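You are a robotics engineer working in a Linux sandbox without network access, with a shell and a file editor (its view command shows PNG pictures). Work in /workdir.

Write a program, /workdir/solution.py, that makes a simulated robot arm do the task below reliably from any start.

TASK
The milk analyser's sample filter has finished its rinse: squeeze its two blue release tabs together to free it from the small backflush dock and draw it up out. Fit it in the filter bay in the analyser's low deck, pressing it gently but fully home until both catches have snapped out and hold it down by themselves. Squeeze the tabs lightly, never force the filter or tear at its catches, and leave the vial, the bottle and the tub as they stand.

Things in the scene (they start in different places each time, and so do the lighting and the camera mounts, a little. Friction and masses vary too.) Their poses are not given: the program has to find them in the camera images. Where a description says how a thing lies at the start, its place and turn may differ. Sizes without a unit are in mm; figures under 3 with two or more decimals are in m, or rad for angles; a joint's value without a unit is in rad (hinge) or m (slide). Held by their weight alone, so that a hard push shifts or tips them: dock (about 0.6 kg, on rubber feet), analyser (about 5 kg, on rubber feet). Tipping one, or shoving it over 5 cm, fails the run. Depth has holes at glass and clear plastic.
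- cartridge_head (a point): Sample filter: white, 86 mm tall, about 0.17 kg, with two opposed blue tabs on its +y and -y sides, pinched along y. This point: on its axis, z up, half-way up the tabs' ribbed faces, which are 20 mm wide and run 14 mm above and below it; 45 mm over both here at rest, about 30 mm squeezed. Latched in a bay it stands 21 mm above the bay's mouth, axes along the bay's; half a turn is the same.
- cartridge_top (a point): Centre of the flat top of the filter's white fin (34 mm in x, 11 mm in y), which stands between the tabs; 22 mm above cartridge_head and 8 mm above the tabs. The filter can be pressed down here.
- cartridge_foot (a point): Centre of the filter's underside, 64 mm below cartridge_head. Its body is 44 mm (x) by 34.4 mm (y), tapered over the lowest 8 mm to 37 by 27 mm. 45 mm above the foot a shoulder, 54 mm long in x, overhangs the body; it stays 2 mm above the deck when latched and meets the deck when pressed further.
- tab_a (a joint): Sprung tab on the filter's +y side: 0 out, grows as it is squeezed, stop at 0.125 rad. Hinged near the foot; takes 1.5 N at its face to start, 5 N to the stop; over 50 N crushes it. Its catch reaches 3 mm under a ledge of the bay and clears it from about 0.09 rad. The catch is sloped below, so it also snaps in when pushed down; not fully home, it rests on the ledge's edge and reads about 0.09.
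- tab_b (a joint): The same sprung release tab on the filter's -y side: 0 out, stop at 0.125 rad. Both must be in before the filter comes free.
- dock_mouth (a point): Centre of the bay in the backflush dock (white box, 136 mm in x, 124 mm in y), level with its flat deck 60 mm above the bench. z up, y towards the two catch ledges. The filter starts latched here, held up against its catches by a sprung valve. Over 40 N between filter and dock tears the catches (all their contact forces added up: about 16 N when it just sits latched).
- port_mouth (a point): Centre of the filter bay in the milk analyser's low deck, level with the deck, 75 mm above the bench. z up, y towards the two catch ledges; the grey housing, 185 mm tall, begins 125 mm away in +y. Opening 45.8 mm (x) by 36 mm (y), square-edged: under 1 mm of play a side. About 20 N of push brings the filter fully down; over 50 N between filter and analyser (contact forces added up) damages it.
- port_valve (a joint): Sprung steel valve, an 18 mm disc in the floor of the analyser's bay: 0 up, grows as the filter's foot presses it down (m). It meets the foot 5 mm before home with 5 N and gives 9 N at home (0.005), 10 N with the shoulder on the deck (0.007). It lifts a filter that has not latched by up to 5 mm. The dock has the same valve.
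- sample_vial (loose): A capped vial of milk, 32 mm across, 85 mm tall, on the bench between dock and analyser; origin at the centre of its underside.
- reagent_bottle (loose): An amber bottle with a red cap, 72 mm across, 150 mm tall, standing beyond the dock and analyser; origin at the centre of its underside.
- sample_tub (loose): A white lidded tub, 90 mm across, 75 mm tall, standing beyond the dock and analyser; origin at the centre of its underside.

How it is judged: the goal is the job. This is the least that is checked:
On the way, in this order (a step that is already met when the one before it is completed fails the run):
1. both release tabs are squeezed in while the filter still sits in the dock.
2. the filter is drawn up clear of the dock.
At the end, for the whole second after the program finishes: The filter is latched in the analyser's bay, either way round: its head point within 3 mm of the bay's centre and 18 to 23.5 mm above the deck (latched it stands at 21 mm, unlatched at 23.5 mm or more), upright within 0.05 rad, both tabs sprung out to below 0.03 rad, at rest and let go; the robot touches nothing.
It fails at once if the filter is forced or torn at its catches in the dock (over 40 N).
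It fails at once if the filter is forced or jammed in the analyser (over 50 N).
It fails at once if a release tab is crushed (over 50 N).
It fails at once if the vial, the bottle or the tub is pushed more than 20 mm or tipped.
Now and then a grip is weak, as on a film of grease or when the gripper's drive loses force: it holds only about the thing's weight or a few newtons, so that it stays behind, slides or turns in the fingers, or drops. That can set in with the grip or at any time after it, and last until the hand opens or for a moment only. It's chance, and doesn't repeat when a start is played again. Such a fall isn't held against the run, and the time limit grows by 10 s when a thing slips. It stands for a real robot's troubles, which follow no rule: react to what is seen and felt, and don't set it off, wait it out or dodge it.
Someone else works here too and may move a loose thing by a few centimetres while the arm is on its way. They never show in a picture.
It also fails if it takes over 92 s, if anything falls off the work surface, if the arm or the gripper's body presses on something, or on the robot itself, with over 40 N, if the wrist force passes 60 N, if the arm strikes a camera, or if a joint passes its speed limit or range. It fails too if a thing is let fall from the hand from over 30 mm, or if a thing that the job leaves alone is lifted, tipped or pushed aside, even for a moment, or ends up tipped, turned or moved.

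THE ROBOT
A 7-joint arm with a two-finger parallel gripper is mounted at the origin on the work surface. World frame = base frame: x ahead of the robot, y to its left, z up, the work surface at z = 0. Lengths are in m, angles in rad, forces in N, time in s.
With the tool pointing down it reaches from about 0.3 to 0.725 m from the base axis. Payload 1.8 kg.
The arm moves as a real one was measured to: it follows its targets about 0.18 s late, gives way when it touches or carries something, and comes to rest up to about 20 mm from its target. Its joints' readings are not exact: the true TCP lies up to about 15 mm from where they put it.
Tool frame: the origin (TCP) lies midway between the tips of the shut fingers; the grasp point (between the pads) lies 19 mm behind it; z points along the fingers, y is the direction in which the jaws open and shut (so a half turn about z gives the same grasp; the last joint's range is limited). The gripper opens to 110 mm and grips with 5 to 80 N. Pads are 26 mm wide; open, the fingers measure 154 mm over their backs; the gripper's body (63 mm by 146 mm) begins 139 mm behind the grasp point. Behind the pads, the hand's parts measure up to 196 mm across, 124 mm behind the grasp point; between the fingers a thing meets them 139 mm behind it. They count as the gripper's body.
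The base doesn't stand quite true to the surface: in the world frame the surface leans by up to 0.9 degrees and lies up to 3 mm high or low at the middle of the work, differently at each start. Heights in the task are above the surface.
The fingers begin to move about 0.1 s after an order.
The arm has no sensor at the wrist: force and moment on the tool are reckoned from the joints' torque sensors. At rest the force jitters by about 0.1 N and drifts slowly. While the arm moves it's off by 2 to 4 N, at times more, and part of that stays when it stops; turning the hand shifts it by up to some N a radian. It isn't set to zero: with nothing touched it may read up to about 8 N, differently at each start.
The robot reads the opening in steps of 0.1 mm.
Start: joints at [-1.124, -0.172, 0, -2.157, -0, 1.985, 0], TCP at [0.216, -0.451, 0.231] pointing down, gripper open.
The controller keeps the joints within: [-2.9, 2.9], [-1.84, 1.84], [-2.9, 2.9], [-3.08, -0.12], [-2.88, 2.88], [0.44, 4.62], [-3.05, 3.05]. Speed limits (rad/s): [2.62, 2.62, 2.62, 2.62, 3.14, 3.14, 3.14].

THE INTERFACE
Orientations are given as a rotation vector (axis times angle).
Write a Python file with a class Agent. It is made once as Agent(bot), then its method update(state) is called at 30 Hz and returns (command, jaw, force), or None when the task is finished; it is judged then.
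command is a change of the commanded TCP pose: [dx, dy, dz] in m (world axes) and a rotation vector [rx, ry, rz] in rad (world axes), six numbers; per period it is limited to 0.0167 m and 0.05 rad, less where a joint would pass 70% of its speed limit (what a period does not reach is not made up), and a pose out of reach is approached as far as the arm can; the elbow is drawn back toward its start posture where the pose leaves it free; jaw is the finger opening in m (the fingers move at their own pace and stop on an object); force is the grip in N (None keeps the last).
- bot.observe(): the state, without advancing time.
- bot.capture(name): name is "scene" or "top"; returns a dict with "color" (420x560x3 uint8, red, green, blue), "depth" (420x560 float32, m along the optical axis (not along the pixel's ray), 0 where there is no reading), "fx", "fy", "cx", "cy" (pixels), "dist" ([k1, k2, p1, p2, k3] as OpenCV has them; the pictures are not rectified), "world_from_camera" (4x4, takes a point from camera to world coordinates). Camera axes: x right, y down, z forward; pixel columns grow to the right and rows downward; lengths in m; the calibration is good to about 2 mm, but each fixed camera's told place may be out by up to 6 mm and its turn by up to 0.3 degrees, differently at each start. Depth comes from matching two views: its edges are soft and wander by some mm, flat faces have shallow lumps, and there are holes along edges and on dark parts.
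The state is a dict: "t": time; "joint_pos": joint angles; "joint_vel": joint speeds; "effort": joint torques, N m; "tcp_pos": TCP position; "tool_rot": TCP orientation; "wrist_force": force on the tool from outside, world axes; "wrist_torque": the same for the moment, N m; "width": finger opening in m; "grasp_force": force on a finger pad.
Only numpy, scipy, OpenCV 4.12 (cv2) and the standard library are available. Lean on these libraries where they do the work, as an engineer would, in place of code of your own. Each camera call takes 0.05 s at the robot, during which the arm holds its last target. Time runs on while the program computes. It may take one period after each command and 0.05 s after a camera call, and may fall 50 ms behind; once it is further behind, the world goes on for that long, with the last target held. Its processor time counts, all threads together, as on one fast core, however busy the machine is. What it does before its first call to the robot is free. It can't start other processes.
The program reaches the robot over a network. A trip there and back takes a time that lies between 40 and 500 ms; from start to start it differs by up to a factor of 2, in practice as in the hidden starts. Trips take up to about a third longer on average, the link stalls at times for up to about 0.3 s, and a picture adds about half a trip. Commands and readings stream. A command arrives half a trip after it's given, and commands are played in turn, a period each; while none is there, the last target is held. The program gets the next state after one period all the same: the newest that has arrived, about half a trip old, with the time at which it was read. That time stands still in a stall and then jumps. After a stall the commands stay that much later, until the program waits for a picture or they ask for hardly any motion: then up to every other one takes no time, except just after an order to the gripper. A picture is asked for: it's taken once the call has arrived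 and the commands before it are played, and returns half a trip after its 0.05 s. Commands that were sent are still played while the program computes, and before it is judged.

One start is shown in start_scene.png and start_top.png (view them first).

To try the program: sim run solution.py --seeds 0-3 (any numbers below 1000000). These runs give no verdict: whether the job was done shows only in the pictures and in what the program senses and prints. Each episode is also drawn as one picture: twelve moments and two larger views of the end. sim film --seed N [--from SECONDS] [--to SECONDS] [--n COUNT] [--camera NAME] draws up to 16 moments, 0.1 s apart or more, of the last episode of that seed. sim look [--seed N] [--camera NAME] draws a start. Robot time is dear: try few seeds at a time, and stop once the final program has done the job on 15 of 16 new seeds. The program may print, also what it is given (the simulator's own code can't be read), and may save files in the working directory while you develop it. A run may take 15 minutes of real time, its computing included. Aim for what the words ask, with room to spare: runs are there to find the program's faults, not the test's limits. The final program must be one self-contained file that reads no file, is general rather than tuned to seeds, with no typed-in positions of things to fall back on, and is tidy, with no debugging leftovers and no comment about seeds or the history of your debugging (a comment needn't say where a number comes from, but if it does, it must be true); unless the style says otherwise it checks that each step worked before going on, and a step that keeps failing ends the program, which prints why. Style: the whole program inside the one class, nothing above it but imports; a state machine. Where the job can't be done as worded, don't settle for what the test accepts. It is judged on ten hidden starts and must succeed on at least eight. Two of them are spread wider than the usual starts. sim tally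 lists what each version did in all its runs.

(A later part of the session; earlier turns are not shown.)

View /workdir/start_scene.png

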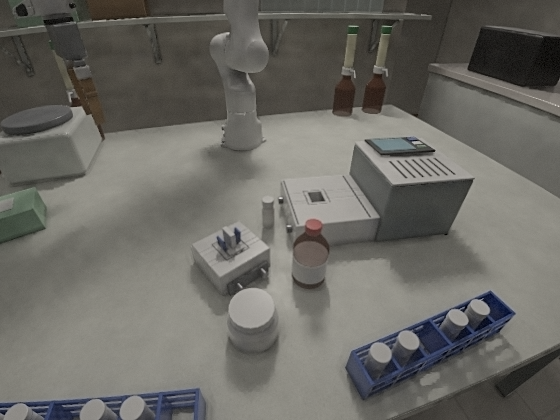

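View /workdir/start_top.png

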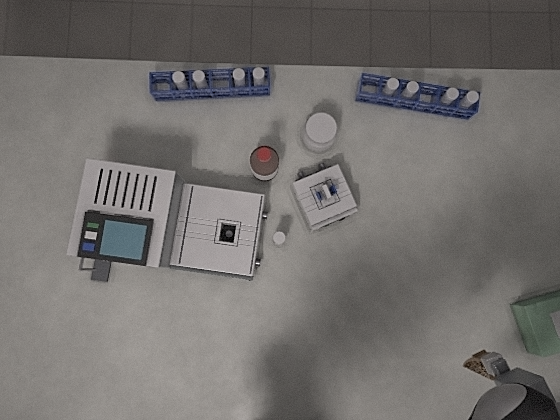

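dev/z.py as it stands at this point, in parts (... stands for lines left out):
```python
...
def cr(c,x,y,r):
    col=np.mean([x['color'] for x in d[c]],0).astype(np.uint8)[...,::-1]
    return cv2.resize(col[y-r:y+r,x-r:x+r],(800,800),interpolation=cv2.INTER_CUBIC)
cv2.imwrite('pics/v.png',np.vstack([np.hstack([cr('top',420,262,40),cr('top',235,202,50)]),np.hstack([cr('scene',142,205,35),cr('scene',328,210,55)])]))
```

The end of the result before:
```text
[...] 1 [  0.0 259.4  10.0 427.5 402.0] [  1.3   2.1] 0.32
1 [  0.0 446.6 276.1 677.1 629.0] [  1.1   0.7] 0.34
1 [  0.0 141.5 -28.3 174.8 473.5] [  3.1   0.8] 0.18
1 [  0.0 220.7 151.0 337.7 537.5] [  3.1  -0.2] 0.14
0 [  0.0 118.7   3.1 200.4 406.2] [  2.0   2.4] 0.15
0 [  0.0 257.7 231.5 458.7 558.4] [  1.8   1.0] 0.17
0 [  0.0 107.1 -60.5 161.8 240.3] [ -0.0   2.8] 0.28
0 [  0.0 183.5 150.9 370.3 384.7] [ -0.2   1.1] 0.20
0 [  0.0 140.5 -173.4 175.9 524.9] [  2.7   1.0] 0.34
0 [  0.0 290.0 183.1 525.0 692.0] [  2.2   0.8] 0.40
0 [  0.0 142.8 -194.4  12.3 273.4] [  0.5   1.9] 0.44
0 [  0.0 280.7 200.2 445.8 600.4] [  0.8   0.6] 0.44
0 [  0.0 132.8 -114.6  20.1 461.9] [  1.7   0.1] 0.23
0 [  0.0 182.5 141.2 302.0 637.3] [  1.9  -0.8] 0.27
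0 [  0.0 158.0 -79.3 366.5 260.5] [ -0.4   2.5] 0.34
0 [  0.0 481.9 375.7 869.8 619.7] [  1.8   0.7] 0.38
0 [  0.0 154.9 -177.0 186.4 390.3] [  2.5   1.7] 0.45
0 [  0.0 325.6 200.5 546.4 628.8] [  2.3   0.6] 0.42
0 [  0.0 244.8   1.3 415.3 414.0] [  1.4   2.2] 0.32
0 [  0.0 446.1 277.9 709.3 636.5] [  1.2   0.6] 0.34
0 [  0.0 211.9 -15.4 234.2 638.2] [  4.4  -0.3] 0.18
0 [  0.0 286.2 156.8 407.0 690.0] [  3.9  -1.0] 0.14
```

```bash
cd /workdir; cp solution.py dev/v1.py; python3 - <<'E'
old=open('dev/v1.py').read()
sight=old[old.index("    # ------------------------------------------------------------------ sight"):]
head='''import collections

import cv2
import numpy as np
from scipy import ndimage, optimize
from scipy.spatial.transform import Rotation as Rot


class Agent:
    """Moves the sample filter from its dock to the analyser's bay.

    A state machine: each state is a generator that yields once a period and returns the next state's name.

        survey > approach > straddle > squeeze > draw > carry > aim > insert > release > press > verify

    After a slip, `search` finds the filter and leads to `regrip`, `stand_up` or `press`.
    Poses are in the world frame as the scene camera sees it; `self.error` takes the arm's readings there.
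    """

    DT = 1 / 30
    DOWN = Rot.from_rotvec([np.pi, 0, 0])
    FOOT_DEPTH = 0.043      # a latched filter's foot below the deck
    FIN_HEIGHT = 0.043      # a latched filter's top above the deck
    GRIP_HEIGHT = 0.009     # fingertips above the deck when they start to pinch the tabs
    TOUCH_HEIGHT = 0.0015   # the TCP's height over a surface that the fingertips touch
    TRAVEL_HEIGHT = 0.24
    JAW_CLEAR = 0.066
    GRIP_FORCE = 20.0

    # Marks on the deck round a bay: (axis across the mark, place, half length, kind).
    LINE, HOLE, RIM = 0, 1, 2
    FRAME = [(0, 0.030, 0.026, LINE), (0, -0.030, 0.026, LINE), (1, 0.028, 0.028, LINE), (1, -0.028, 0.028, LINE)]
    MARKS = {
        "dock": FRAME + [(0, 0.058, 0.055, RIM), (0, -0.058, 0.055, RIM),
                         (1, 0.062, 0.05, RIM), (1, -0.062, 0.05, RIM)],
        "port": FRAME + [(0, 0.0229, 0.015, HOLE), (0, -0.0229, 0.015, HOLE), (1, 0.018, 0.02, HOLE),
                         (1, -0.018, 0.02, HOLE), (1, -0.0685, 0.085, LINE), (1, 0.1025, 0.085, LINE)],
    }
    DECK_EXTENT = {"dock": ([-0.058, -0.062], [0.058, 0.062]), "port": ([-0.1, -0.075], [0.1, 0.125])}

    # The hand's look, as distances behind the fingertips and from the tool's axis.
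    FINGER_BACK = ([0, 0.015, 0.030, 0.050, 0.072, 0.120], [0.0016, 0.0095, 0.0169, 0.0252, 0.0326, 0.040])
    FINGER_HALF, FINGER_ROOT = 0.0125, 0.1186
    BODY_FACE, BODY_START = 0.0243, 0.1584

    # Shades in a drawing of the filter; 0, 1 and 2 are its white faces across x, y and z.
    BLUE, SLOT, BACKDROP = 3, 4, 5
    # How the filter can rest: (rotation with its head towards +x, height of the foot's centre).
    RESTS = {
        "upright": (Rot.identity(), 0.0),
        "on an end": (Rot.from_euler("y", np.pi / 2 - 0.135), 0.021),
        "on a tab": (Rot.from_euler("zy", [np.pi / 2, np.pi / 2 - 0.11]), 0.0163),
    }

    def __init__(self, bot):
        self.bot = bot
        self.now = bot.observe()
        self.fresh = True
        self.readings = collections.deque([self.now] * 7, maxlen=7)

        # The scene. "loose" is an imagined bay in which a filter standing elsewhere would sit latched.
        self.bay = {}
        self.deck = {"dock": 0.060, "port": 0.075}
        self.bench = self.top_bench = self.top_shift = self.eye = self.obstacles = self.fallen = None
        self.rays = {}

        # The hand: the error of its readings, and the held filter's foot and lean in the tool frame.
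        self.error, self.error_azimuth = np.zeros(6), None
        self.source, self.foot, self.lean = "dock", None, None

        # The arm's control.
        self.park = (self.now["tcp_pos"].copy(), Rot.from_rotvec(self.now["tool_rot"]))
        self.goal = self.sent = self.park
        self.goals = collections.deque([self.goal] * 9, maxlen=9)    # as long as the arm lags
        self.lead, self.free_lead = np.zeros(6), np.zeros(2)
        self.zero = self.now["wrist_force"].copy()
        self.yielding = self.pushing = False
        self.jaw = self.JAW_CLEAR

        self.failures = collections.Counter()
        self.state = "survey"
        self.step = self.survey()

    def update(self, state):
        self.fresh = state["t"] > self.now["t"]
        self.now = state
        if self.fresh:
            self.readings.append(state)
        while True:
            try:
                next(self.step)
                return self.command(), self.jaw, self.GRIP_FORCE
            except StopIteration as end:
                self.state = end.value
                if self.state is None:
                    return None
                self.step = getattr(self, self.state)()

    def give_up(self, why):
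        print(f"Stopped in '{self.state}': {why}.")

    def retry(self, state, why, limit=3):
        self.failures[why] += 1
        if self.failures[why] > limit:
            return self.give_up(why)
        print(f"In '{self.state}', {why}; going to '{state}'.")
        return state

    # ------------------------------------------------------------------ the job's states

    def survey(self):
        """Find both bays from above, and tie the top camera's picture to the scene camera's."""
        yield
        top, scene = self.look("top", 3), self.look("scene", 2)
        cloud = self.cloud(top)
        self.top_bench, self.bench = self.fit_bench(cloud), self.fit_bench(self.cloud(scene))
        self.eye = scene["world_from_camera"][:3, 3]
        tabs = self.spot_tabs(top, self.top_bench, self.spot_bay(top, cloud, "dock"), 0.06)
        if tabs is None:
            return self.retry("survey", "the filter is not to be seen")
        for name, guess, turn in (("dock", tabs, 0.4), ("port", np.r_[self.spot_bay(top, cloud, "port"), 0], 1.4)):
            self.bay[name], quality = self.fit_bay(top, self.top_bench, name, guess, 0.009, turn)
            if quality < 1.0:
                return self.retry("survey", f"the {name}'s bay is not to be seen")
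        from_top = self.bay["port"]
        self.sight_port(scene)
        self.top_shift = np.r_[self.bay["port"][:2] - from_top[:2], 0]
        self.map_obstacles(top)
        return "approach"

    def approach(self):
        """Hover over the dock and sight both it and the hand."""
        self.jaw = self.JAW_CLEAR
        yield from self.move(*self.facing(*self.over("dock", 0.14)), speed=0.3)
        yield from self.move(*self.facing(*self.over("dock", 0.085)), speed=0.08)
        yield from self.settle(0.004, 1.0)
        view = self.look("scene", 2)
        if not self.sight_dock(view):
            return self.retry("search", "the filter is not to be seen in the dock")
        if not self.sight_hand(view, [0.015] * 3 + [0.015, 0.012, 0.008]):
            return self.retry("approach", "the hand is not to be seen")
        return "straddle"

    def straddle(self):
        """Lower the open fingers round the tabs and feel for the deck, which fixes the hand's height."""
        yield from self.move(*self.over("dock", 0.065), speed=0.06)
        yield from self.settle(0.003, 1.5)
        before = self.bay["dock"]
        if not self.sight_dock(self.look("scene")) or np.linalg.norm((self.bay["dock"] - before)[:2]) > 0.005:
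            return self.retry("approach", "the dock has moved")
        self.tare()
        yield from self.move(*self.over("dock", 0.012), speed=0.05, until=self.bumped)
        yield from self.push("dock", 6, floor=-0.010, speed=0.015)
        height = self.height("dock") - self.TOUCH_HEIGHT
        if abs(height) > 0.007:
            yield from self.back_off("dock", 0.085)
            return self.retry("approach", "the fingers did not come down on the dock's deck")
        self.error[2] -= height
        if abs(self.obliqueness(*self.hand())) < 0.95:
            self.sight_hand(self.look("scene", 2), [0.004, 0.004, 0.0006, 0.006, 0.006, 0.004])
        yield from self.back_off("dock", self.GRIP_HEIGHT)
        yield from self.settle(0.0012, 2.0)
        self.source = "dock"
        return "squeeze"

    def squeeze(self):
        """Pinch the tabs slowly, letting the hand centre itself on them."""
        self.tare()
        self.yielding = True
        start = self.height(self.source)
        yield from self.ramp_jaw(0.050, 0.08)
        yield from self.ramp_jaw(0.020, 0.025)
        self.jaw = 0.0
        for _ in self.wait(1.2):
            yield
            if self.squeezed() and abs(self.readings[0]["width"] - self.now["width"]) < 0.0003:
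                break
        if not self.squeezed():
            return self.retry("search", "the tabs are not squeezed in")
        # The dock's valve pushes the freed filter up, and a sound grip passes that on to the arm.
        rise = self.height(self.source) - start
        if self.source == "dock" and rise < 0.0015 and self.force()[2] < 3:
            return self.retry("search", "the filter slid up between the fingers")
        position, rotation = self.hand()
        mouth, axes = self.mouth(self.source)
        self.foot = rotation.inv().apply(mouth + axes.apply([0, 0, rise - self.FOOT_DEPTH]) - position) * [1, 0, 1]
        self.lean = Rot.from_rotvec(((axes * self.DOWN).inv() * rotation).as_rotvec() * [0, 1, 0])
        return "draw"

    def draw(self):
        """Draw the filter straight up, for as long as the tabs stay in and nothing holds it back."""
        def amiss():
            return not self.squeezed() or self.force()[2] < -12

        start, rotation = self.goal
        low = self.height(self.source)
        yield from self.glide(start + self.mouth(self.source)[1].apply([0, 0, 0.06]), rotation, 0.035, until=amiss)
        if amiss() and self.height(self.source) < low + 0.035:
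            if self.now["width"] > 0.02:
                yield from self.push(self.source, 5, floor=low + 0.004, speed=0.03)
            return self.retry("search", "the filter did not come up with the hand")
        self.yielding = False
        return "carry"

    def carry(self):
        """Take the filter over whatever stands on the way to the analyser's bay."""
        start, end = self.mouth(self.source)[0], self.mouth("port")[0]
        height = max(self.tallest_between(start, end) + 0.035, end[2] + 0.045, start[2] + 0.02)
        for pose, speed in ((self.foot_over(self.source, height - start[2]), 0.1),
                            (self.facing(*self.foot_over("port", height - end[2])), 0.18)):
            yield from self.move(*pose, speed=speed, until=self.empty)
        return self.retry("search", "the filter has left the hand") if self.empty() else "aim"

    def aim(self):
        """Sight the bay and the hand afresh, and line the foot up just above the mouth."""
        yield from self.move(*self.facing(*self.foot_over("port", 0.045)), speed=0.08)
        yield from self.settle(0.004, 1.0)
        self.tare()
        view = self.look("scene", 2)
        if self.empty():
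            return self.retry("search", "the filter has left the hand")
        if not self.sight_port(view):
            return self.retry("aim", "the analyser's bay is not to be seen")
        if not self.sight_hand(view, [0.006, 0.006, 0.0008, 0.006, 0.006, 0.004]):
            return self.retry("aim", "the hand is not to be seen")
        yield from self.move(*self.foot_over("port", 0.040), speed=0.06)
        yield from self.move(*self.foot_over("port", 0.012), speed=0.04, until=self.bumped)
        yield from self.settle(0.0015, 2.5)
        if abs(self.obliqueness(*self.hand())) < 0.95:
            self.sight_hand(self.look("scene", 2), [0.002, 0.002, 0.0005, 0.003, 0.003, 0.002])
        yield from self.move(*self.foot_over("port", 0.008), speed=0.02, until=self.bumped)
        yield from self.settle(0.001, 2.0)
        return "insert"

    def insert(self):
        """Lower the filter on to the valve, letting its tapered foot guide the hand."""
        if not self.bumped():
            self.tare()
        yield from self.push("port", 8, floor=self.foot[2] + 0.001, speed=0.012, until=self.empty)
        self.yielding = True
        yield from self.push("port", 8, floor=max(self.foot[2] - 0.036, 0.008), speed=0.02, until=self.empty)
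        if self.empty():
            return self.retry("search", "the filter has left the hand")
        if self.height("port") > self.foot[2] - 0.020:
            yield from self.back_off("port", self.foot[2] + 0.03)
            return self.retry("inspect", "the filter did not go into the bay")
        return "release"

    def release(self):
        yield from self.wait(0.2)
        yield from self.unload()
        yield from self.ramp_jaw(self.JAW_CLEAR, 0.07)
        yield from self.wait(0.2)
        yield from self.back_off("port", self.FIN_HEIGHT + 0.03)
        return "press"

    def press(self):
        """Press the filter home by its fin, with the fingers shut."""
        self.jaw = 0.002
        yield from self.move(*self.over("port", self.FIN_HEIGHT + 0.022), speed=0.05)
        yield from self.settle(0.0015, 2.0)
        self.tare()
        yield from self.push("port", 5, floor=self.FIN_HEIGHT + 0.008, speed=0.015)
        self.yielding = True
        force = 21 if self.failures["a catch has not snapped out"] else 18
        yield from self.push("port", force, floor=self.FIN_HEIGHT - 0.009, speed=0.018)
        yield from self.wait(0.2)
        yield from self.back_off("port", 0.10)
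        return "verify"

    def verify(self):
        """See that the filter stands in the bay with both tabs out."""
        yield from self.wait(0.4)
        view = self.look("scene", 3)
        tabs = self.spot_tabs(view, self.bench, self.bay["port"], 0.06, self.deck["port"])
        if tabs is None or np.linalg.norm((tabs - self.bay["port"])[:2]) > 0.02:
            return self.retry("search", "the filter is not in the analyser's bay")
        if not self.latched(view):
            self.sight_port(view)
            self.sight_hand(view, [0.003, 0.003, 0.001, 0.004, 0.004, 0.003])
            return self.retry("press", "a catch has not snapped out")
        print("The filter is latched in the analyser.")
        return None

    # ------------------------------------------------------------------ states that recover

    def inspect(self):
        """Show the held filter's side to the camera, to see whether it has slid or turned in the fingers."""
        yield from self.move(*self.facing(*self.foot_over("port", 0.06), least=0.85, most=0.85), speed=0.06)
        yield from self.settle(0.004, 1.0)
        view = self.look("scene", 3)
        if self.empty():
            return self.retry("search", "the filter has left the hand")
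        self.sight_hand(view, [0.003, 0.003, 0.001, 0.004, 0.004, 0.003])
        self.sight_held(view)
        return "aim"

    def search(self):
        """Clear the view, and find where and how the filter has come to rest."""
        self.jaw = self.JAW_CLEAR
        yield from self.wait(0.5)
        yield from self.back_off("port", self.TRAVEL_HEIGHT - self.deck["port"], speed=0.15)
        yield from self.glide(self.park[0], self.upright_hand(self.park[0]), 0.35)
        yield from self.wait(0.3)
        top, scene = self.look("top", 3), self.look("scene", 2)
        self.sight_port(scene)
        spot = self.spot_filter(top)
        if spot is None:
            return self.retry("search", "the filter is nowhere to be seen", 1)
        rest, position, rotation = self.fit_filter(top, scene, spot)
        self.map_obstacles(top, (position, position + rotation.apply([0, 0, 0.086])))
        print(f"The filter is {rest}.")
        if rest == "in the port":
            yield from self.sight_over("port", 0.09)
            return "press"
        if rest in ("upright", "in the dock"):
            yaw = rotation.as_euler("zyx")[0] - self.azimuth(position)
            self.bay["loose"] = np.r_[position[:2], (yaw + np.pi / 2) % np.pi - np.pi / 2 + self.azimuth(position)]
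            self.deck["loose"] = position[2] - self.level(self.bench, position) + self.FOOT_DEPTH
            return "regrip"
        self.fallen = position, rotation
        return "stand_up"

    def regrip(self):
        """Bring the open fingers round the tabs of the standing filter."""
        if not self.has_room(*self.over("loose", self.GRIP_HEIGHT)):
            return self.give_up("there is no room for the fingers round the filter")
        yield from self.sight_over("loose", 0.085)
        yield from self.move(*self.over("loose", 0.065), speed=0.06)
        yield from self.settle(0.002, 2.0)
        self.tare()
        yield from self.move(*self.over("loose", self.GRIP_HEIGHT + 0.001), speed=0.04, until=self.bumped)
        yield from self.settle(0.0012, 2.0)
        if self.height("loose") > self.GRIP_HEIGHT + 0.008:
            return self.retry("search", "the fingers did not come down round the tabs")
        self.source = "loose"
        return "squeeze"

    def stand_up(self):
        """Pick the fallen filter up by its head and stand it on a clear piece of bench."""
        plan = self.plan_standing()
        if plan is None:
            return self.give_up("the filter lies where the hand has no room to stand it up")
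        (pick, pick_rotation), (place, place_rotation) = plan
        over_pick, over_place = (np.r_[point[:2], self.TRAVEL_HEIGHT] for point in (pick, place))
        yield from self.move(over_pick, self.upright_hand(pick), speed=0.35)
        yield from self.settle(0.005, 0.6)
        self.sight_hand(self.look("scene"), [0.006, 0.006, 0.001, 0.006, 0.006, 0.004])
        yield from self.move(over_pick, pick_rotation, speed=0.1)
        yield from self.move(pick + [0, 0, 0.06], pick_rotation, speed=0.15)
        yield from self.settle(0.002, 1.5)
        self.tare()
        yield from self.move(pick, pick_rotation, speed=0.06, until=self.bumped)
        yield from self.settle(0.002, 1.0)
        yield from self.ramp_jaw(0.02, 0.06)
        self.jaw = 0.0
        yield from self.wait(0.5)
        if not 0.02 < self.now["width"] < 0.04:
            return self.retry("search", "the fingers missed the fallen filter")
        for pose, speed in (((over_pick, pick_rotation), 0.15),
                            (((over_pick + over_place) / 2, self.upright_hand(place)), 0.2),
                            ((over_place, place_rotation), 0.2), ((place + [0, 0, 0.018], place_rotation), 0.13)):
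            yield from self.move(*pose, speed=speed, until=self.empty)
        yield from self.settle(0.003, 1.0)
        self.tare()
        self.bay["loose"], self.deck["loose"] = np.r_[place[:2], 0], place[2] - self.level(self.bench, place)
        yield from self.push("loose", 6, floor=-0.02, speed=0.02, until=self.empty)
        yield from self.unload()
        yield from self.ramp_jaw(self.JAW_CLEAR, 0.08)
        self.failures["stood up"] += 1
        return "search" if self.failures["stood up"] < 3 else self.give_up("the filter will not stand")

    def sight_over(self, name, height):
        """Fly to a height over a bay and sight the hand there."""
        position, rotation = self.facing(*self.over(name, height))
        yield from self.move(np.r_[position[:2], self.TRAVEL_HEIGHT], rotation, speed=0.35)
        yield from self.move(position, rotation, speed=0.12)
        yield from self.settle(0.004, 1.0)
        self.sight_hand(self.look("scene", 2), [0.006, 0.006, 0.001, 0.006, 0.006, 0.004])

    def plan_standing(self):
        """Hand poses to pick the fallen filter and to stand it; the quarter turn is shared between the two."""
        foot, rotation = self.fallen
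        axis = rotation.apply([0, 0, 1])
        heading = self.azimuth(axis)
        righting = Rot.align_vectors([0, 0, 1], axis)[0]
        half_turn = Rot.from_euler("z", np.pi if np.cos(heading - self.azimuth(foot)) < -0.8 else 0)
        tall = self.obstacles[self.obstacles[:, 2] - self.level(self.bench, self.obstacles) > 0.015, :2]
        spots = [radius * np.array([np.cos(angle), np.sin(angle)])
                 for radius in (0.36, 0.44, 0.52) for angle in np.arange(-0.75, 0.6, 0.15)]
        spots = [spot for spot in spots if np.linalg.norm(tall - spot, axis=1).min() > 0.085]
        spots.sort(key=lambda spot: np.linalg.norm(spot - foot[:2]))
        for lean in (0.75, 0.5, 0.25, 0):
            grip = Rot.from_euler("yz", [lean, heading]) * self.DOWN * half_turn
            pick = foot + 0.067 * axis + grip.apply([0, 0, 0.008])
            if not self.has_room(pick, grip):
                continue
            for spot in spots:
                for side in (1, -1):
                    turn = Rot.from_euler("z", self.azimuth(spot) + side * np.pi / 2 - heading) * righting
                    place = np.r_[spot, self.level(self.bench, spot)] + turn.apply(pick - foot)
                    if self.has_room(place, turn * grip):
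                        return (pick, grip), (place, turn * grip)
        return None

    # ------------------------------------------------------------------ geometry

    def hand(self):
        """The hand's true pose."""
        rotation = Rot.from_rotvec(self.error[3:]) * Rot.from_rotvec(self.now["tool_rot"])
        return self.now["tcp_pos"] + self.error[:3], rotation

    @staticmethod
    def level(bench, points):
        return points[..., :2] @ bench[:2] + bench[2]

    @staticmethod
    def azimuth(vector):
        return np.arctan2(vector[1], vector[0])

    def upright_hand(self, position):
        """Pointing down, with the last joint in the middle of its range."""
        return Rot.from_euler("z", self.azimuth(position)) * self.DOWN

    def mouth(self, name):
        pose = self.bay[name]
        axes = Rot.from_rotvec([self.bench[1], -self.bench[0], 0]) * Rot.from_euler("z", pose[2])
        return np.r_[pose[:2], self.level(self.bench, pose) + self.deck[name]], axes

    def height(self, name):
        mouth, axes = self.mouth(name)
        return axes.inv().apply(self.hand()[0] - mouth)[2]

    def over(self, name, height):
        """The hand's pose with its fingertips at a height over a bay."""
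        mouth, axes = self.mouth(name)
        return mouth + axes.apply([0, 0, height]), axes * self.DOWN

    def foot_over(self, name, height):
        """The hand's pose with the held filter's foot at a height over a bay."""
        position, rotation = self.over(name, height)
        rotation = rotation * self.lean
        return position - rotation.apply(self.foot), rotation

    def obliqueness(self, position, rotation):
        """How far the hand's front is turned away from the scene camera."""
        return self.azimuth(rotation.apply([1, 0, 0])) - self.azimuth(self.eye - position)

    def facing(self, position, rotation, least=0.0, most=0.75):
        """The pose, turned as far as needed to bring its obliqueness within bounds."""
        angle = self.obliqueness(position, rotation)
        return position, Rot.from_euler("z", np.copysign(np.clip(abs(angle), least, most), angle) - angle) * rotation

    def tallest_between(self, start, end):
        way = (end - start)[:2]
        points = self.obstacles[:, :2] - start[:2]
        along = np.clip(points @ way / (way @ way + 1e-9), 0, 1)
        near = np.linalg.norm(points - along[:, None] * way, axis=1) < 0.085
        return np.sort(self.obstacles[near, 2])[-8]

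    def has_room(self, position, rotation):
        """Whether the arm reaches a pose, and the open hand can be lowered to it without meeting anything."""
        wrist = position - rotation.apply([0, 0, 0.34])
        if not 0.3 < np.linalg.norm(wrist - [0, 0, 0.333]) < 0.75:
            return False
        near = self.obstacles[np.linalg.norm(self.obstacles[:, :2] - position[:2], axis=1) < 0.45]
        columns = np.vstack([near * [1, 1, share] for share in (1, 0.75, 0.5, 0.25)])
        x, y, z = rotation.inv().apply(columns - position).T
        fingers = (-z < 0.115) & (np.abs(x) < 0.014) & (np.abs(y) < self.JAW_CLEAR / 2 + np.interp(-z, *self.FINGER_BACK))
        body = (-z > 0.115) & (np.abs(x) < 0.04) & (np.abs(y) < 0.09)
        arm = (-z > 0.23) & (np.hypot(x - 0.015, y) < 0.085)
        return np.sum((z < 0) & (z > -0.43) & (fingers | body | arm)) < 4

    # ------------------------------------------------------------------ motion

    def command(self):
        """The command is the goal plus a lead, which works off the arm's friction and sag or gives way sideways."""
        position, rotation = self.goal
        travel = np.abs(position - self.goals[0][0])
        if self.fresh and self.yielding:
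            side = self.force()[:2]
            self.lead[:2] += 0.003 * self.DT * (side - np.clip(side, -1.5, 1.5))
        elif self.fresh and travel.max() < 0.02:
            miss = self.miss(self.goals[0])
            slack = np.repeat([0.0004, 0.003], 3)
            stuck = np.r_[np.abs(self.velocity()) < 0.001, [False] * 3]
            rate = np.clip(1.8 * miss + 0.003 * np.sign(miss) * stuck, -40 * slack, 40 * slack)
            free = (travel < 0.001) & (self.force() * np.sign(miss[:3]) > -6) & [True, True, not self.pushing]
            steady = (rotation * self.goals[0][1].inv()).magnitude() < 0.01
            self.lead += self.DT * rate * (np.r_[free, [steady] * 3] & (np.abs(miss) > slack))
        limit = np.repeat([0.03, 0.1], 3)
        self.lead = np.clip(self.lead, -limit, limit)
        self.goals.append(self.goal)
        shift = position + self.lead[:3] - self.sent[0]
        turn = (Rot.from_rotvec(self.lead[3:]) * rotation * self.sent[1].inv()).as_rotvec()
        shift *= min(1, 0.016 / (np.linalg.norm(shift) + 1e-9))
        turn *= min(1, 0.045 / (np.linalg.norm(turn) + 1e-9))
        self.sent = (self.sent[0] + shift, Rot.from_rotvec(turn) * self.sent[1])
        return np.r_[shift, turn]

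    def miss(self, goal):
        turn = goal[1] * Rot.from_rotvec(self.now["tool_rot"]).inv()
        return np.r_[goal[0] - self.now["tcp_pos"], turn.as_rotvec()]

    def velocity(self):
        first, last = self.readings[0], self.readings[-1]
        return (last["tcp_pos"] - first["tcp_pos"]) / max(last["t"] - first["t"], self.DT)

    def tare(self):
        """Note force and lead while the hand touches nothing."""
        self.zero = np.mean([reading["wrist_force"] for reading in self.readings], axis=0)
        self.free_lead = self.lead[:2].copy()

    def force(self):
        return np.mean([self.readings[-i]["wrist_force"] for i in (1, 2, 3)], axis=0) - self.zero

    def bumped(self):
        return self.force()[2] > 7

    def squeezed(self):
        return 0.024 < self.now["width"] < 0.031

    def empty(self):
        return self.now["width"] < 0.006

    def wait(self, seconds):
        for _ in range(round(seconds / self.DT)):
            yield

    def ramp_jaw(self, opening, speed):
        start = self.now["width"] if self.jaw == 0 else self.jaw
        for jaw in np.linspace(start, opening, 2 + int(abs(opening - start) / speed / self.DT)):
            self.jaw = jaw
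            yield

    def move(self, position, rotation, speed, until=bool):
        """Take the hand to a true pose."""
        yield from self.glide(position - self.error[:3], Rot.from_rotvec(-self.error[3:]) * rotation, speed, until)

    def glide(self, position, rotation, speed, until=bool):
        """Take the goal smoothly to a pose in the arm's own readings, or stop short once `until()` holds."""
        start, start_rotation = self.goal
        turn = (rotation * start_rotation.inv()).as_rotvec()
        seconds = max(np.linalg.norm(position - start) / speed, np.linalg.norm(turn) / 0.8) + 0.15
        for share in np.linspace(0, 1, 2 + int(seconds / self.DT))[1:]:
            if until():
                return
            share = share * share * (3 - 2 * share)
            self.goal = (start + share * (position - start), Rot.from_rotvec(share * turn) * start_rotation)
            yield

    def settle(self, tolerance, seconds):
        """Wait, for a limited time, until the hand rests at the goal."""
        for _ in self.wait(seconds):
            miss = np.abs(self.miss(self.goal)) / np.repeat([1, 8], 3)
            if miss.max() < tolerance and np.abs(self.velocity()).max() < 2 * tolerance:
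                return
            yield

    def push(self, name, force, floor, speed, until=bool):
        """Go down a bay's axis until the hand is held up by the force, or has come down to the floor height."""
        down = self.mouth(name)[1].apply([0, 0, -1])
        held, self.pushing = 0, True
        for _ in self.wait(6):
            lacking = force - self.force()[2]
            held = held + 1 if lacking < 1.2 and abs(self.velocity()[2]) < 0.0015 else 0
            if held > 4 or self.height(name) < floor or until():
                return
            if self.fresh:
                self.goal = (self.goal[0] + np.clip(0.0035 * lacking, -speed, speed) * self.DT * down, self.goal[1])
            yield

    def unload(self):
        """After a push, bring the goal back up to where the hand is held, and the sideways lead back with it."""
        start, lead = self.goal[0], self.lead[:2].copy()
        rise = max(self.now["tcp_pos"][2] - start[2], 0) if self.pushing else 0
        for share in np.linspace(0, 1, 1 + int(rise / 0.04 / self.DT))[1:]:
            self.goal = (start + [0, 0, share * rise], self.goal[1])
            self.lead[:2] = lead + share * (self.free_lead - lead)
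            yield

    def back_off(self, name, height, speed=0.06):
        """Take the load off, then rise along a bay's axis."""
        yield from self.unload()
        self.pushing = self.yielding = False
        self.lead[2] = max(self.lead[2], 0.007)    # about what the arm's friction takes on the way up
        rise = self.mouth(name)[1].apply([0, 0, height - self.height(name)])
        yield from self.glide(self.goal[0] + rise, self.goal[1], speed)

'''
def rep(a,b):
    global sight
    assert a in sight,a
    sight=sight.replace(a,b)
sight=sight.replace("self.DECK[","self.deck[")
rep("------- sight\n","------- sight: pictures and bays\n")
rep('def spot_bay(self, view, cloud, bench, name):','def spot_bay(self, view, cloud, name):')
rep('"""Roughly where a bay is:','"""Roughly where the top camera sees a bay:')
rep("        deck = self.deck[name]\n","        bench, deck = self.top_bench, self.deck[name]\n")
rep("        flat, _ = self.flatten(view, np.abs(cloud[..., 2] - self.level(bench, cloud) - deck) < 0.008, bench, deck, *area)\n","        at_height = np.abs(cloud[..., 2] - self.level(bench, cloud) - deck) < 0.008\n        flat, _ = self.flatten(view, at_height, bench, deck, *area)\n")
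rep('''    def spot_tabs(self, view, bench, guess, height, span):
        """The middle of the blue near a guess, or None."""''','''    def spot_tabs(self, view, bench, guess, span, deck=0.060):
        """The rough (x, y, yaw) of a filter in a bay near a guess, from the blue of its tabs; or None."""''')
rep("bench, height, guess[0] + steps","bench, deck + 0.021, guess[0] + steps")
rep("        return np.percentile(grid[blue > 0.5 * strong] @ axes.T, [4, 96], axis=0).mean(0) @ axes\n",'''        points = grid[blue > 0.5 * strong]
        yaw = self.azimuth(np.linalg.eigh(np.cov(points.T))[1][:, -1]) % np.pi - np.pi / 2
        return np.r_[np.percentile(points @ axes.T, [4, 96], axis=0).mean(0) @ axes, yaw]
''')
rep("if strong < 0.1:","if strong < 0.06:")
rep('''self.spot_tabs(view, self.bench, old, self.deck["dock"] + 0.02, 0.09)''','self.spot_tabs(view, self.bench, old, 0.09)')
rep("np.r_[tabs, old[2]], 0.011, 0.2)\n        if quality < 0.6:\n            return False\n","np.r_[tabs[:2], old[2]], 0.011, 0.2)\n        if quality < 0.55:    # the marks are hidden or faint: go by the tabs\n            pose = np.r_[tabs[:2], old[2]]\n")
rep('''        if quality < 1.0:
            return False
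        self.bay["port"] = pose
        return True
''','''        if quality < 0.9:
            return False
        self.bay["port"] = pose
        return True

    def top_points(self, top):
        """The top camera's cloud, brought into line with the scene camera's."""
        cloud = self.cloud(top) + self.top_shift
        cloud[..., 2] += self.level(self.bench - self.top_bench, cloud)
        return cloud

    def map_obstacles(self, top, without=None):
        """Note what stands about, without the filter if the ends of its axis are given."""
        glass = ndimage.binary_opening(np.isnan(top["depth"]), np.ones((5, 5)))
        unit = self.cloud(dict(top, depth=np.ones_like(top["depth"])))
        eye_height = top["world_from_camera"][2, 3]
        depth = np.where(glass, (eye_height - 0.125) / (eye_height - unit[..., 2]), top["depth"])    # the bottle's shoulder
        points = self.top_points(dict(top, depth=depth)).reshape(-1, 3)
        points = points[np.isfinite(points[:, 2])]
        if without is not None:
            apart = np.linalg.norm(points[:, None, :2] - np.linspace(*without, 9)[:, :2], axis=2).min(1)
            points = points[apart > 0.037]
        self.obstacles = points

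    # ------------------------------------------------------------------ sight: the hand
''')
rep("azimuth = np.arctan2(reported[1], reported[0])","azimuth = self.azimuth(reported)")
rep('''        face = np.array([[self.BODY_FACE, y, -z] for y in np.arange(-0.055, 0.056, 0.005) for z in np.arange(0.17, 0.205, 0.005)])
''','''        face = np.array([[self.BODY_FACE, y, -z]
                         for y in np.arange(-0.055, 0.056, 0.005) for z in np.arange(0.17, 0.205, 0.005)])
''')
rep('''            slope = np.where(on_body[:, None], rise(body_cue, probes, normals[:, None]), rise(finger_cue, probes, normals[:, None]))
''','''            slope = np.where(on_body[:, None], *(rise(cue, probes, normals[:, None]) for cue in (body_cue, finger_cue)))
''')
sight+='''
    # ------------------------------------------------------------------ sight: the filter

    def filter_model(self, tabs=(0, 0), above=-1):
        """The filter's parts about its foot, each as its faces' (corners, normals, shades).

        `tabs` are the angles of tab a and tab b; faces that reach below `above` are left out.
        """
        def face(axis, side, low, high, shade):
            u, v = (axis + 1) % 3, (axis + 2) % 3
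            corners = np.zeros((4, 3))
            corners[:, axis] = high[axis] if side > 0 else low[axis]
            corners[:, u], corners[:, v] = [low[u], high[u], high[u], low[u]], [low[v], low[v], high[v], high[v]]
            return corners / 1000, side * np.eye(3)[axis], shade

        def box(low, high, shade=None):
            return [face(axis, side, low, high, shade or axis) for axis in range(3) for side in (-1, 1)]

        body, shoulder, tab = box((-22, -17.2, 4), (22, 17.2, 45)), box((-27, -17.2, 45), (27, 17.2, 48)), {}
        for side, angle in zip((1, -1), tabs):
            body.append(face(1, side, (-10, -17.2, 7), (10, 17.2, 45), self.BLUE))
            body += [face(0, side, (-22, -12.5, z - 1.1), (22, 12.5, z + 1.1), self.SLOT) for z in range(14, 39, 6)]
            low, high = sorted((9 * side, 17.2 * side))
            shoulder += [face(1, side, (-10, -17.2, 45), (10, 17.2, 48), self.BLUE),
                         face(2, 1, (-10, low, 45), (10, high, 48), self.BLUE)]
            low, high = sorted((10.5 * side, 13.2 * side))
            swing, hinge = Rot.from_euler("x", side * (angle - 0.125)), [0, side * 0.012, 0.004]
            tab[side] = [(swing.apply(corners - hinge) + hinge, swing.apply(normal), shade)
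                         for corners, normal, shade in box((-10, low, 48), (10, high, 78), self.BLUE)]
        parts = box((-19.5, -14.5, 0), (19.5, 14.5, 4)), body, shoulder, tab[-1], box((-17, -5.5, 48), (17, 5.5, 86)), tab[1]
        parts = [[np.array(column) for column in zip(*part)] for part in parts]
        return [[column[part[0][..., 2].min(1) > above] for column in part] for part in parts]

    def matcher(self, view, centre, radius):
        """A function that tells how badly a drawing of the filter explains the picture round a point.

        Each shade's brightness is fitted, so the lighting does not matter. The fingers are masked out.
        """
        camera = view["world_from_camera"]
        size = 2 * int(radius * view["fx"] / ((centre - camera[:3, 3]) @ camera[:3, 2]))
        corner = np.clip(self.project(view, centre).astype(int) - size // 2, 0, np.array(view["grey"].shape[::-1]) - size)
        color = cv2.GaussianBlur(view["color"][corner[1]:corner[1] + size, corner[0]:corner[0] + size], (0, 0), 0.6)
        mask = np.ones((size, size), np.uint8)
        hand_position, hand_rotation = self.hand()
        for side in (-1, 1):
            finger = [[x, side * (self.now["width"] / 2 + y), -up]
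                      for up, back in zip(*self.FINGER_BACK) for y in (-0.001, back + 0.003) for x in (-0.015, 0.015)]
            outline = np.rint(self.project(view, hand_rotation.apply(finger) + hand_position) - corner)
            cv2.fillConvexPoly(mask, cv2.convexHull(outline.astype(np.int32)), 0)
        keep = mask > 0
        grey, blue = np.log(color.mean(2) + 20)[keep], self.blueness(color)[keep]

        def mismatch(parts, position, rotation):
            matrix = rotation.as_matrix()
            eye = (camera[:3, 3] - position) @ matrix
            lower, upper = parts[:3], parts[3:][::1 if eye[1] > 0 else -1]
            canvas = np.full((3 * size, 3 * size), self.BACKDROP, np.uint8)
            for corners, normals, shades in lower + upper if eye[2] > 0.046 else upper + lower[::-1]:    # far to near
                shown = ((eye - corners[:, 0]) * normals).sum(1) > 0
                pixels = (self.project(view, corners[shown] @ matrix.T + position) - corner) * 3 + 1
                for polygon, shade in zip(np.rint(pixels * 16).astype(np.int32), shades[shown]):
                    cv2.fillConvexPoly(canvas, polygon, int(shade), shift=4)
            cover = [cv2.resize(np.float32(canvas == shade), (size, size), interpolation=cv2.INTER_AREA)
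                     for shade in range(6)]
            tint = cv2.GaussianBlur(cover[self.BLUE], (0, 0), 1.6)[keep]
            cover = [cv2.GaussianBlur(layer, (0, 0), 0.8)[keep] for layer in cover]
            cost = 0
            for seen, basis, scale in ((grey, cover, 0.1), (blue, [tint, 1 - tint], 0.05)):
                design = np.array(basis, float)
                weights = np.linalg.solve(design @ design.T + 1e-3 * np.eye(len(design)), design @ seen)
                cost += np.log1p(((weights @ design - seen) / scale) ** 2).sum()
            return cost

        return mismatch

    @staticmethod
    def descend(cost, start, steps, count):
        """A local minimum of a cost and its value, within a count of evaluations."""
        steps, zeros = np.array(steps), np.zeros(len(steps))
        options = dict(initial_simplex=np.vstack([zeros, np.eye(len(steps))]) - 0.25, xatol=0.1, fatol=1, maxfev=count)
        fit = optimize.minimize(lambda x: cost(start + x * steps), zeros, method="Nelder-Mead", options=options)
        return start + fit.x * steps, fit.fun

    def seated_cost(self, mismatch, name, tabs, rise):
        """How badly the picture fits a filter in a bay with these tab angles, this far above its latched height."""
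        mouth, axes = self.mouth(name)
        parts = self.filter_model(tabs, self.FOOT_DEPTH - rise)

        def cost(offset):
            foot = mouth + axes.apply([*offset, rise - self.FOOT_DEPTH])
            return mismatch(parts, foot, axes) + 3 * np.sum((offset / 0.001) ** 2)

        return self.descend(cost, np.zeros(2), [0.0015, 0.0015], 30)[1]

    def latched(self, view):
        """Whether the picture fits a latched filter clearly better than any other."""
        mismatch = self.matcher(view, self.mouth("port")[0] + [0, 0, 0.02], 0.045)
        cases = ((0, 0), 0), ((0.09, 0), 0.003), ((0, 0.09), 0.003), ((0.09, 0.09), 0.004), ((0.02, 0.02), 0.012)
        costs = [self.seated_cost(mismatch, "port", tabs, rise) for tabs, rise in cases]
        return costs[0] + 60 < min(costs[1:])

    def sight_held(self, view):
        """Measure the filter's place between the pads again; it can slide along them and turn between them."""
        position, rotation = self.hand()
        mismatch = self.matcher(view, position + rotation.apply([0, 0, 0.025]), 0.07)
        parts = self.filter_model([np.interp(self.now["width"], [0.029, 0.045], [0.125, 0])] * 2)

        def in_hand(x):
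            """Foot and lean for a slide (x, z) of the head and a turn about it."""
            turn = Rot.from_euler("y", x[2])
            return turn.apply([0, 0, 0.064]) + [x[0], 0, x[1] - 0.012], turn.inv()

        def cost(x):
            foot, lean = in_hand(x)
            return mismatch(parts, position + rotation.apply(foot), rotation * lean.inv() * self.DOWN)

        starts = [np.array([self.foot[0], slide, turn])
                  for slide in np.arange(-0.006, 0.03, 0.005) for turn in np.arange(-0.45, 0.46, 0.15)]
        fits = [self.descend(cost, start, [0.002, 0.003, 0.06], 70) for start in sorted(starts, key=cost)[:2]]
        self.foot, self.lean = in_hand(min(fits, key=lambda fit: fit[1])[0])

    def spot_filter(self, top):
        """The middle of the blue that is within reach and lower than the analyser's housing, or None."""
        cloud = self.top_points(top)
        low = ndimage.maximum_filter(np.nan_to_num(cloud[..., 2]), 7) < 0.172
        blue = self.blueness(cv2.GaussianBlur(top["color"], (0, 0), 0.7))
        blue = np.maximum(blue - np.median(blue) - 0.1, 0) * (low & (np.linalg.norm(cloud[..., :2], axis=2) < 0.77))
        peak = np.unravel_index(cv2.GaussianBlur(blue, (0, 0), 8).argmax(), blue.shape)
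        near = (np.hypot(*(np.indices(blue.shape) - np.reshape(peak, (2, 1, 1)))) < 24) & (blue > 0)
        return np.average(cloud[near], axis=0, weights=blue[near]) if near.sum() > 15 else None

    def fit_filter(self, top, scene, spot):
        """How the filter near a spot of blue rests, and its foot's pose."""
        seen_from = top["world_from_camera"].copy()
        seen_from[:3, 3] += self.top_shift + [0, 0, self.level(self.bench - self.top_bench, spot)]
        from_top = self.matcher(dict(top, world_from_camera=seen_from), spot, 0.07)
        from_scene = self.matcher(scene, spot - [0, 0, 0.015], 0.075)
        support, sunk = self.level(self.bench, spot), None
        for name, (low, high) in self.DECK_EXTENT.items():
            mouth, axes = self.mouth(name)
            local = axes.inv().apply(spot - mouth)
            if np.all(local[:2] > low) and np.all(local[:2] < high):
                support, sunk = support + self.deck[name], name if np.linalg.norm(local[:2]) < 0.015 else None

        def pose(rest, base, x):
            """x is the place of the filter's middle, and its heading."""
            rotation = Rot.from_euler("z", x[2]) * self.RESTS[rest][0]
            return np.r_[x[:2] - rotation.apply([0, 0, 0.045])[:2], base + self.RESTS[rest][1]], rotation

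        def fit(rest, base, parts, headings):
            def cost(x):
                return from_top(parts, *pose(rest, base, x)) + from_scene(parts, *pose(rest, base, x))

            back = 0.015 if rest == "on an end" else 0    # there the blue shows mostly at the head
            starts = [np.r_[spot[:2] - back * np.array([np.cos(a), np.sin(a)]), a] for a in headings]
            fits = [self.descend(cost, start, [0.005, 0.005, 0.15], 55) for start in sorted(starts, key=cost)[:3]]
            return *min(fits, key=lambda fit: fit[1])[::-1], rest, base, parts

        whole = self.filter_model()
        fits = [fit(rest, support, whole, np.arange(0, np.pi if rest == "upright" else 2 * np.pi, np.pi / 8))
                for rest in self.RESTS]
        cost, x, rest, base, parts = min(fits, key=lambda fit: fit[0])
        if sunk:
            cases = ((0, 0), 0), ((0.09, 0.09), 0.005), ((0.02, 0.02), 0.012), ((0, 0), 0.02)
            tabs, rise = min(cases, key=lambda case: self.seated_cost(from_scene, sunk, *case))
            parts_shown = self.filter_model(tabs, self.FOOT_DEPTH - rise)
            seated = fit("upright", support + rise - self.FOOT_DEPTH, parts_shown, [self.bay[sunk][2]])
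            if seated[0] < cost:
                mouth, axes = self.mouth(sunk)
                return f"in the {sunk}", mouth + axes.apply([0, 0, rise - self.FOOT_DEPTH]), axes
        # The hand is sighted by the scene camera, so that camera has the last word on the place.
        place, _ = self.descend(lambda xy: from_scene(parts, *pose(rest, base, np.r_[xy, x[2]]))
                                + 5 * np.sum(((xy - x[:2]) / 0.002) ** 2), x[:2], [0.002, 0.002], 30)
        return rest, *pose(rest, base, np.r_[place, x[2]])
'''
open('solution.py','w').write(head+sight)
E
cat > dev/a10.py <<'E'
from off import *
import time
def replay(d):
    a=solution.Agent(FB(d['views'][0]['now'])); V=iter(d['views'][:2]); a.look=lambda c,n=1: next(V)['view']
    g=a.survey()
    try:
        while True: next(g)
    except StopIteration as e: assert e.value=='approach'
    return a
if __name__=='__main__':
  ims=[]
  for id in('1216122','1242989','1228746','1220796','1252198','1247095'):
    d=load(id); a=replay(d); V=d['views'][-2:] if d['views'][-1]['state']=='carry' else d['views'][:2]
    top,scene=[r['view'] for r in V]; a.now=V[0]['now']; t=time.time()
    a.sight_dock(d['views'][1]['view'])
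    print(id,a.sight_port(scene)); spot=a.spot_filter(top); rest,p,R=a.fit_filter(top,scene,spot); print(spot*1e3,rest,p*1e3,'%.1f s'%(time.time()-t))
    a.map_obstacles(top,(p,p+R.apply([0,0,.086]))); a.fallen=p,R
    if 'on' in rest:
        pl=a.plan_standing(); print('  plan',pl and [(x[0]*1e3,x[1].apply([0,0,1])) for x in pl],'%.1f s'%(time.time()-t))
    col=[]
    for v,sh in((top,-a.top_shift),(scene,0)):
        u0=a.project(v,spot).astype(int)-30;Z=5
        im=cv2.resize(np.clip(v['color'][u0[1]:u0[1]+60,u0[0]:u0[0]+60,::-1]*1.4,0,255).astype(np.uint8),None,fx=Z,fy=Z,interpolation=cv2.INTER_CUBIC)
        for c,n,s in a.filter_model()[1:]:
            for q in c[:6]: cv2.polylines(im,[((a.project(v,R.apply(q)+p+sh)-u0+.5)*Z).astype(np.int32)],True,(0,255,0),1)
        col.append(im)
    ims.append(np.vstack(col))
  cv2.imwrite('pics/v.png',np.hstack(ims))
  for id in IDS:
    d=load(id); a=replay(d); o=[]
    for r in d['views']:
        if r['state']=='release' or r is d['views'][-1] and r['state']=='press':
            a.bay=r['bay'];a.now=r['now'];a.error=r['error']; o.append((bool(a.latched(r['view'])),(a.spot_tabs(r['view'],a.bench,a.bay['port'],.06,.075)-a.bay['port'])[:2]*1e3))
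    for r in d['views'][2:]:
        if r['state']=='aim' and abs(a.obliqueness(r['now']['tcp_pos'],Rot.from_rotvec(r['now']['tool_rot'])))>.6:
            a.now=r['now'];a.error=r['error'];a.foot=r['foot'];a.sight_held(r['view']);o.append(((a.foot-r['foot'])*1e3,round(a.lean.as_rotvec()[1],2)));break
    print(id,a.bay['dock']*1e3,a.top_shift*1e3,'%.3f'%a.tallest_between(a.mouth('dock')[0],a.mouth('port')[0]),o)
E
python3 dev/a10.py
```

View /workdir/pics/v.png

```text
1216122 True
[347.7 291.5 168.3] on a tab [405.5 314.3   6.5] 1.6 s
  plan None 2.0 s
1242989 True
[467.2 238.0 117.2] on a tab [480.6 200.3  95.5] 1.4 s
  plan [(array([460.9, 259.9,  95.9]), array([  0.2,  -0.5,  -0.9])), (array([356.9,  47.3,  64.0]), array([  0.1,  -0.8,  -0.6]))] 2.1 s
1228746 True
[395.3 -79.7  37.0] on a tab [435.1 -93.8  17.1] 1.4 s
  plan None 2.9 s
1220796 True
[584.4  12.4  37.2] on a tab [597.3 -25.8  16.5] 1.4 s
  plan [(array([576.2,  33.3,  16.9]), array([  0.2,  -0.5,  -0.9])), (array([418.4, -136.3,  64.7]), array([ -0.2,  -0.8,  -0.6]))] 1.9 s
1252198 True
[489.9 -336.6  81.2] in the dock [492.3 -329.2  16.9] 1.7 s
1247095 True
[574.9 -140.8  74.4] in the dock [574.0 -134.5  16.4] 1.7 s
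1216122 [408.0 -271.7  94.5] [  4.5   6.4   0.0] 0.095 []
1220796 [592.6 -151.9 -247.1] [  0.7  -2.1   0.0] 0.098 []
1228746 [445.1 -193.9 -173.6] [ -3.4  -4.8   0.0] 0.097 []
1230114 [529.5 -161.8 -130.9] [  9.1  -8.1   0.0] 0.092 [(False, array([  8.5,   0.1])), (True, array([  3.0,   0.5]))]
1231762 [594.7 -216.8  12.1] [  2.4  -5.5   0.0] 0.148 []
1232077 [533.5 -109.2 -322.2] [  4.4  -4.0   0.0] 0.092 [(False, array([  2.3,   3.4])), (True, array([ -1.1,   2.1]))]
1235641 [660.1 -187.0 362.9] [  1.5  -3.9   0.0] 0.102 [(array([ -8.6,   0.0,  -0.0]), np.float64(0.02))]
1237023 [518.0 -271.7 -434.3] [ -9.0  -5.3   0.0] 0.138 [(False, array([  3.8,   1.6])), (True, array([  3.0,  -1.3])), (array([  1.2,   0.0,  -3.7]), np.float64(0.04))]
1241574 [484.2 -153.7 -452.9] [ -0.7  -3.2   0.0] 0.086 [(False, array([  3.4,   1.5])), (True, array([  2.2,  -0.6])), (array([  1.3,   0.0,  -2.5]), np.float64(0.01))]
1242434 [483.9 -112.9 -415.2] [  3.3  -1.1   0.0] 0.094 [(False, array([  2.4,   0.1])), (True, array([  1.2,  -0.9])), (array([  1.8,   0.0,  -4.4]), np.float64(0.04))]
1242989 [617.7 -333.4 -33.4] [-10.3  -3.2   0.0] 0.105 []
1244539 [430.6 -184.7 -153.0] [  4.8   8.4   0.0] 0.092 [(False, array([  3.1,   2.3])), (True, array([  2.9,   0.4]))]
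1246130 [465.4 -291.6 -470.7] [  4.5  -3.1   0.0] 0.095 [(False, array([  2.1,   3.1])), (True, array([  2.0,   1.0])), (array([ -0.7,   0.0,  -6.9]), np.float64(0.04))]
1246324 [485.5 -371.1 208.7] [  3.0   6.3   0.0] 0.095 []
1247095 [574.4 -134.8 -238.3] [ -6.5  -1.9   0.0] 0.091 [(False, array([  5.4,   2.6])), (True, array([  3.0,   0.4]))]
1249004 [401.5 -247.0 -132.2] [  3.3  -2.2   0.0] 0.093 []
1252198 [492.5 -329.5 -354.2] [  0.6   4.9   0.0] 0.101 [(False, array([  2.5,   2.3])), (True, array([ -2.9,   3.1])), (array([ -4.7,   0.0,  -7.7]), np.float64(0.05))]
```

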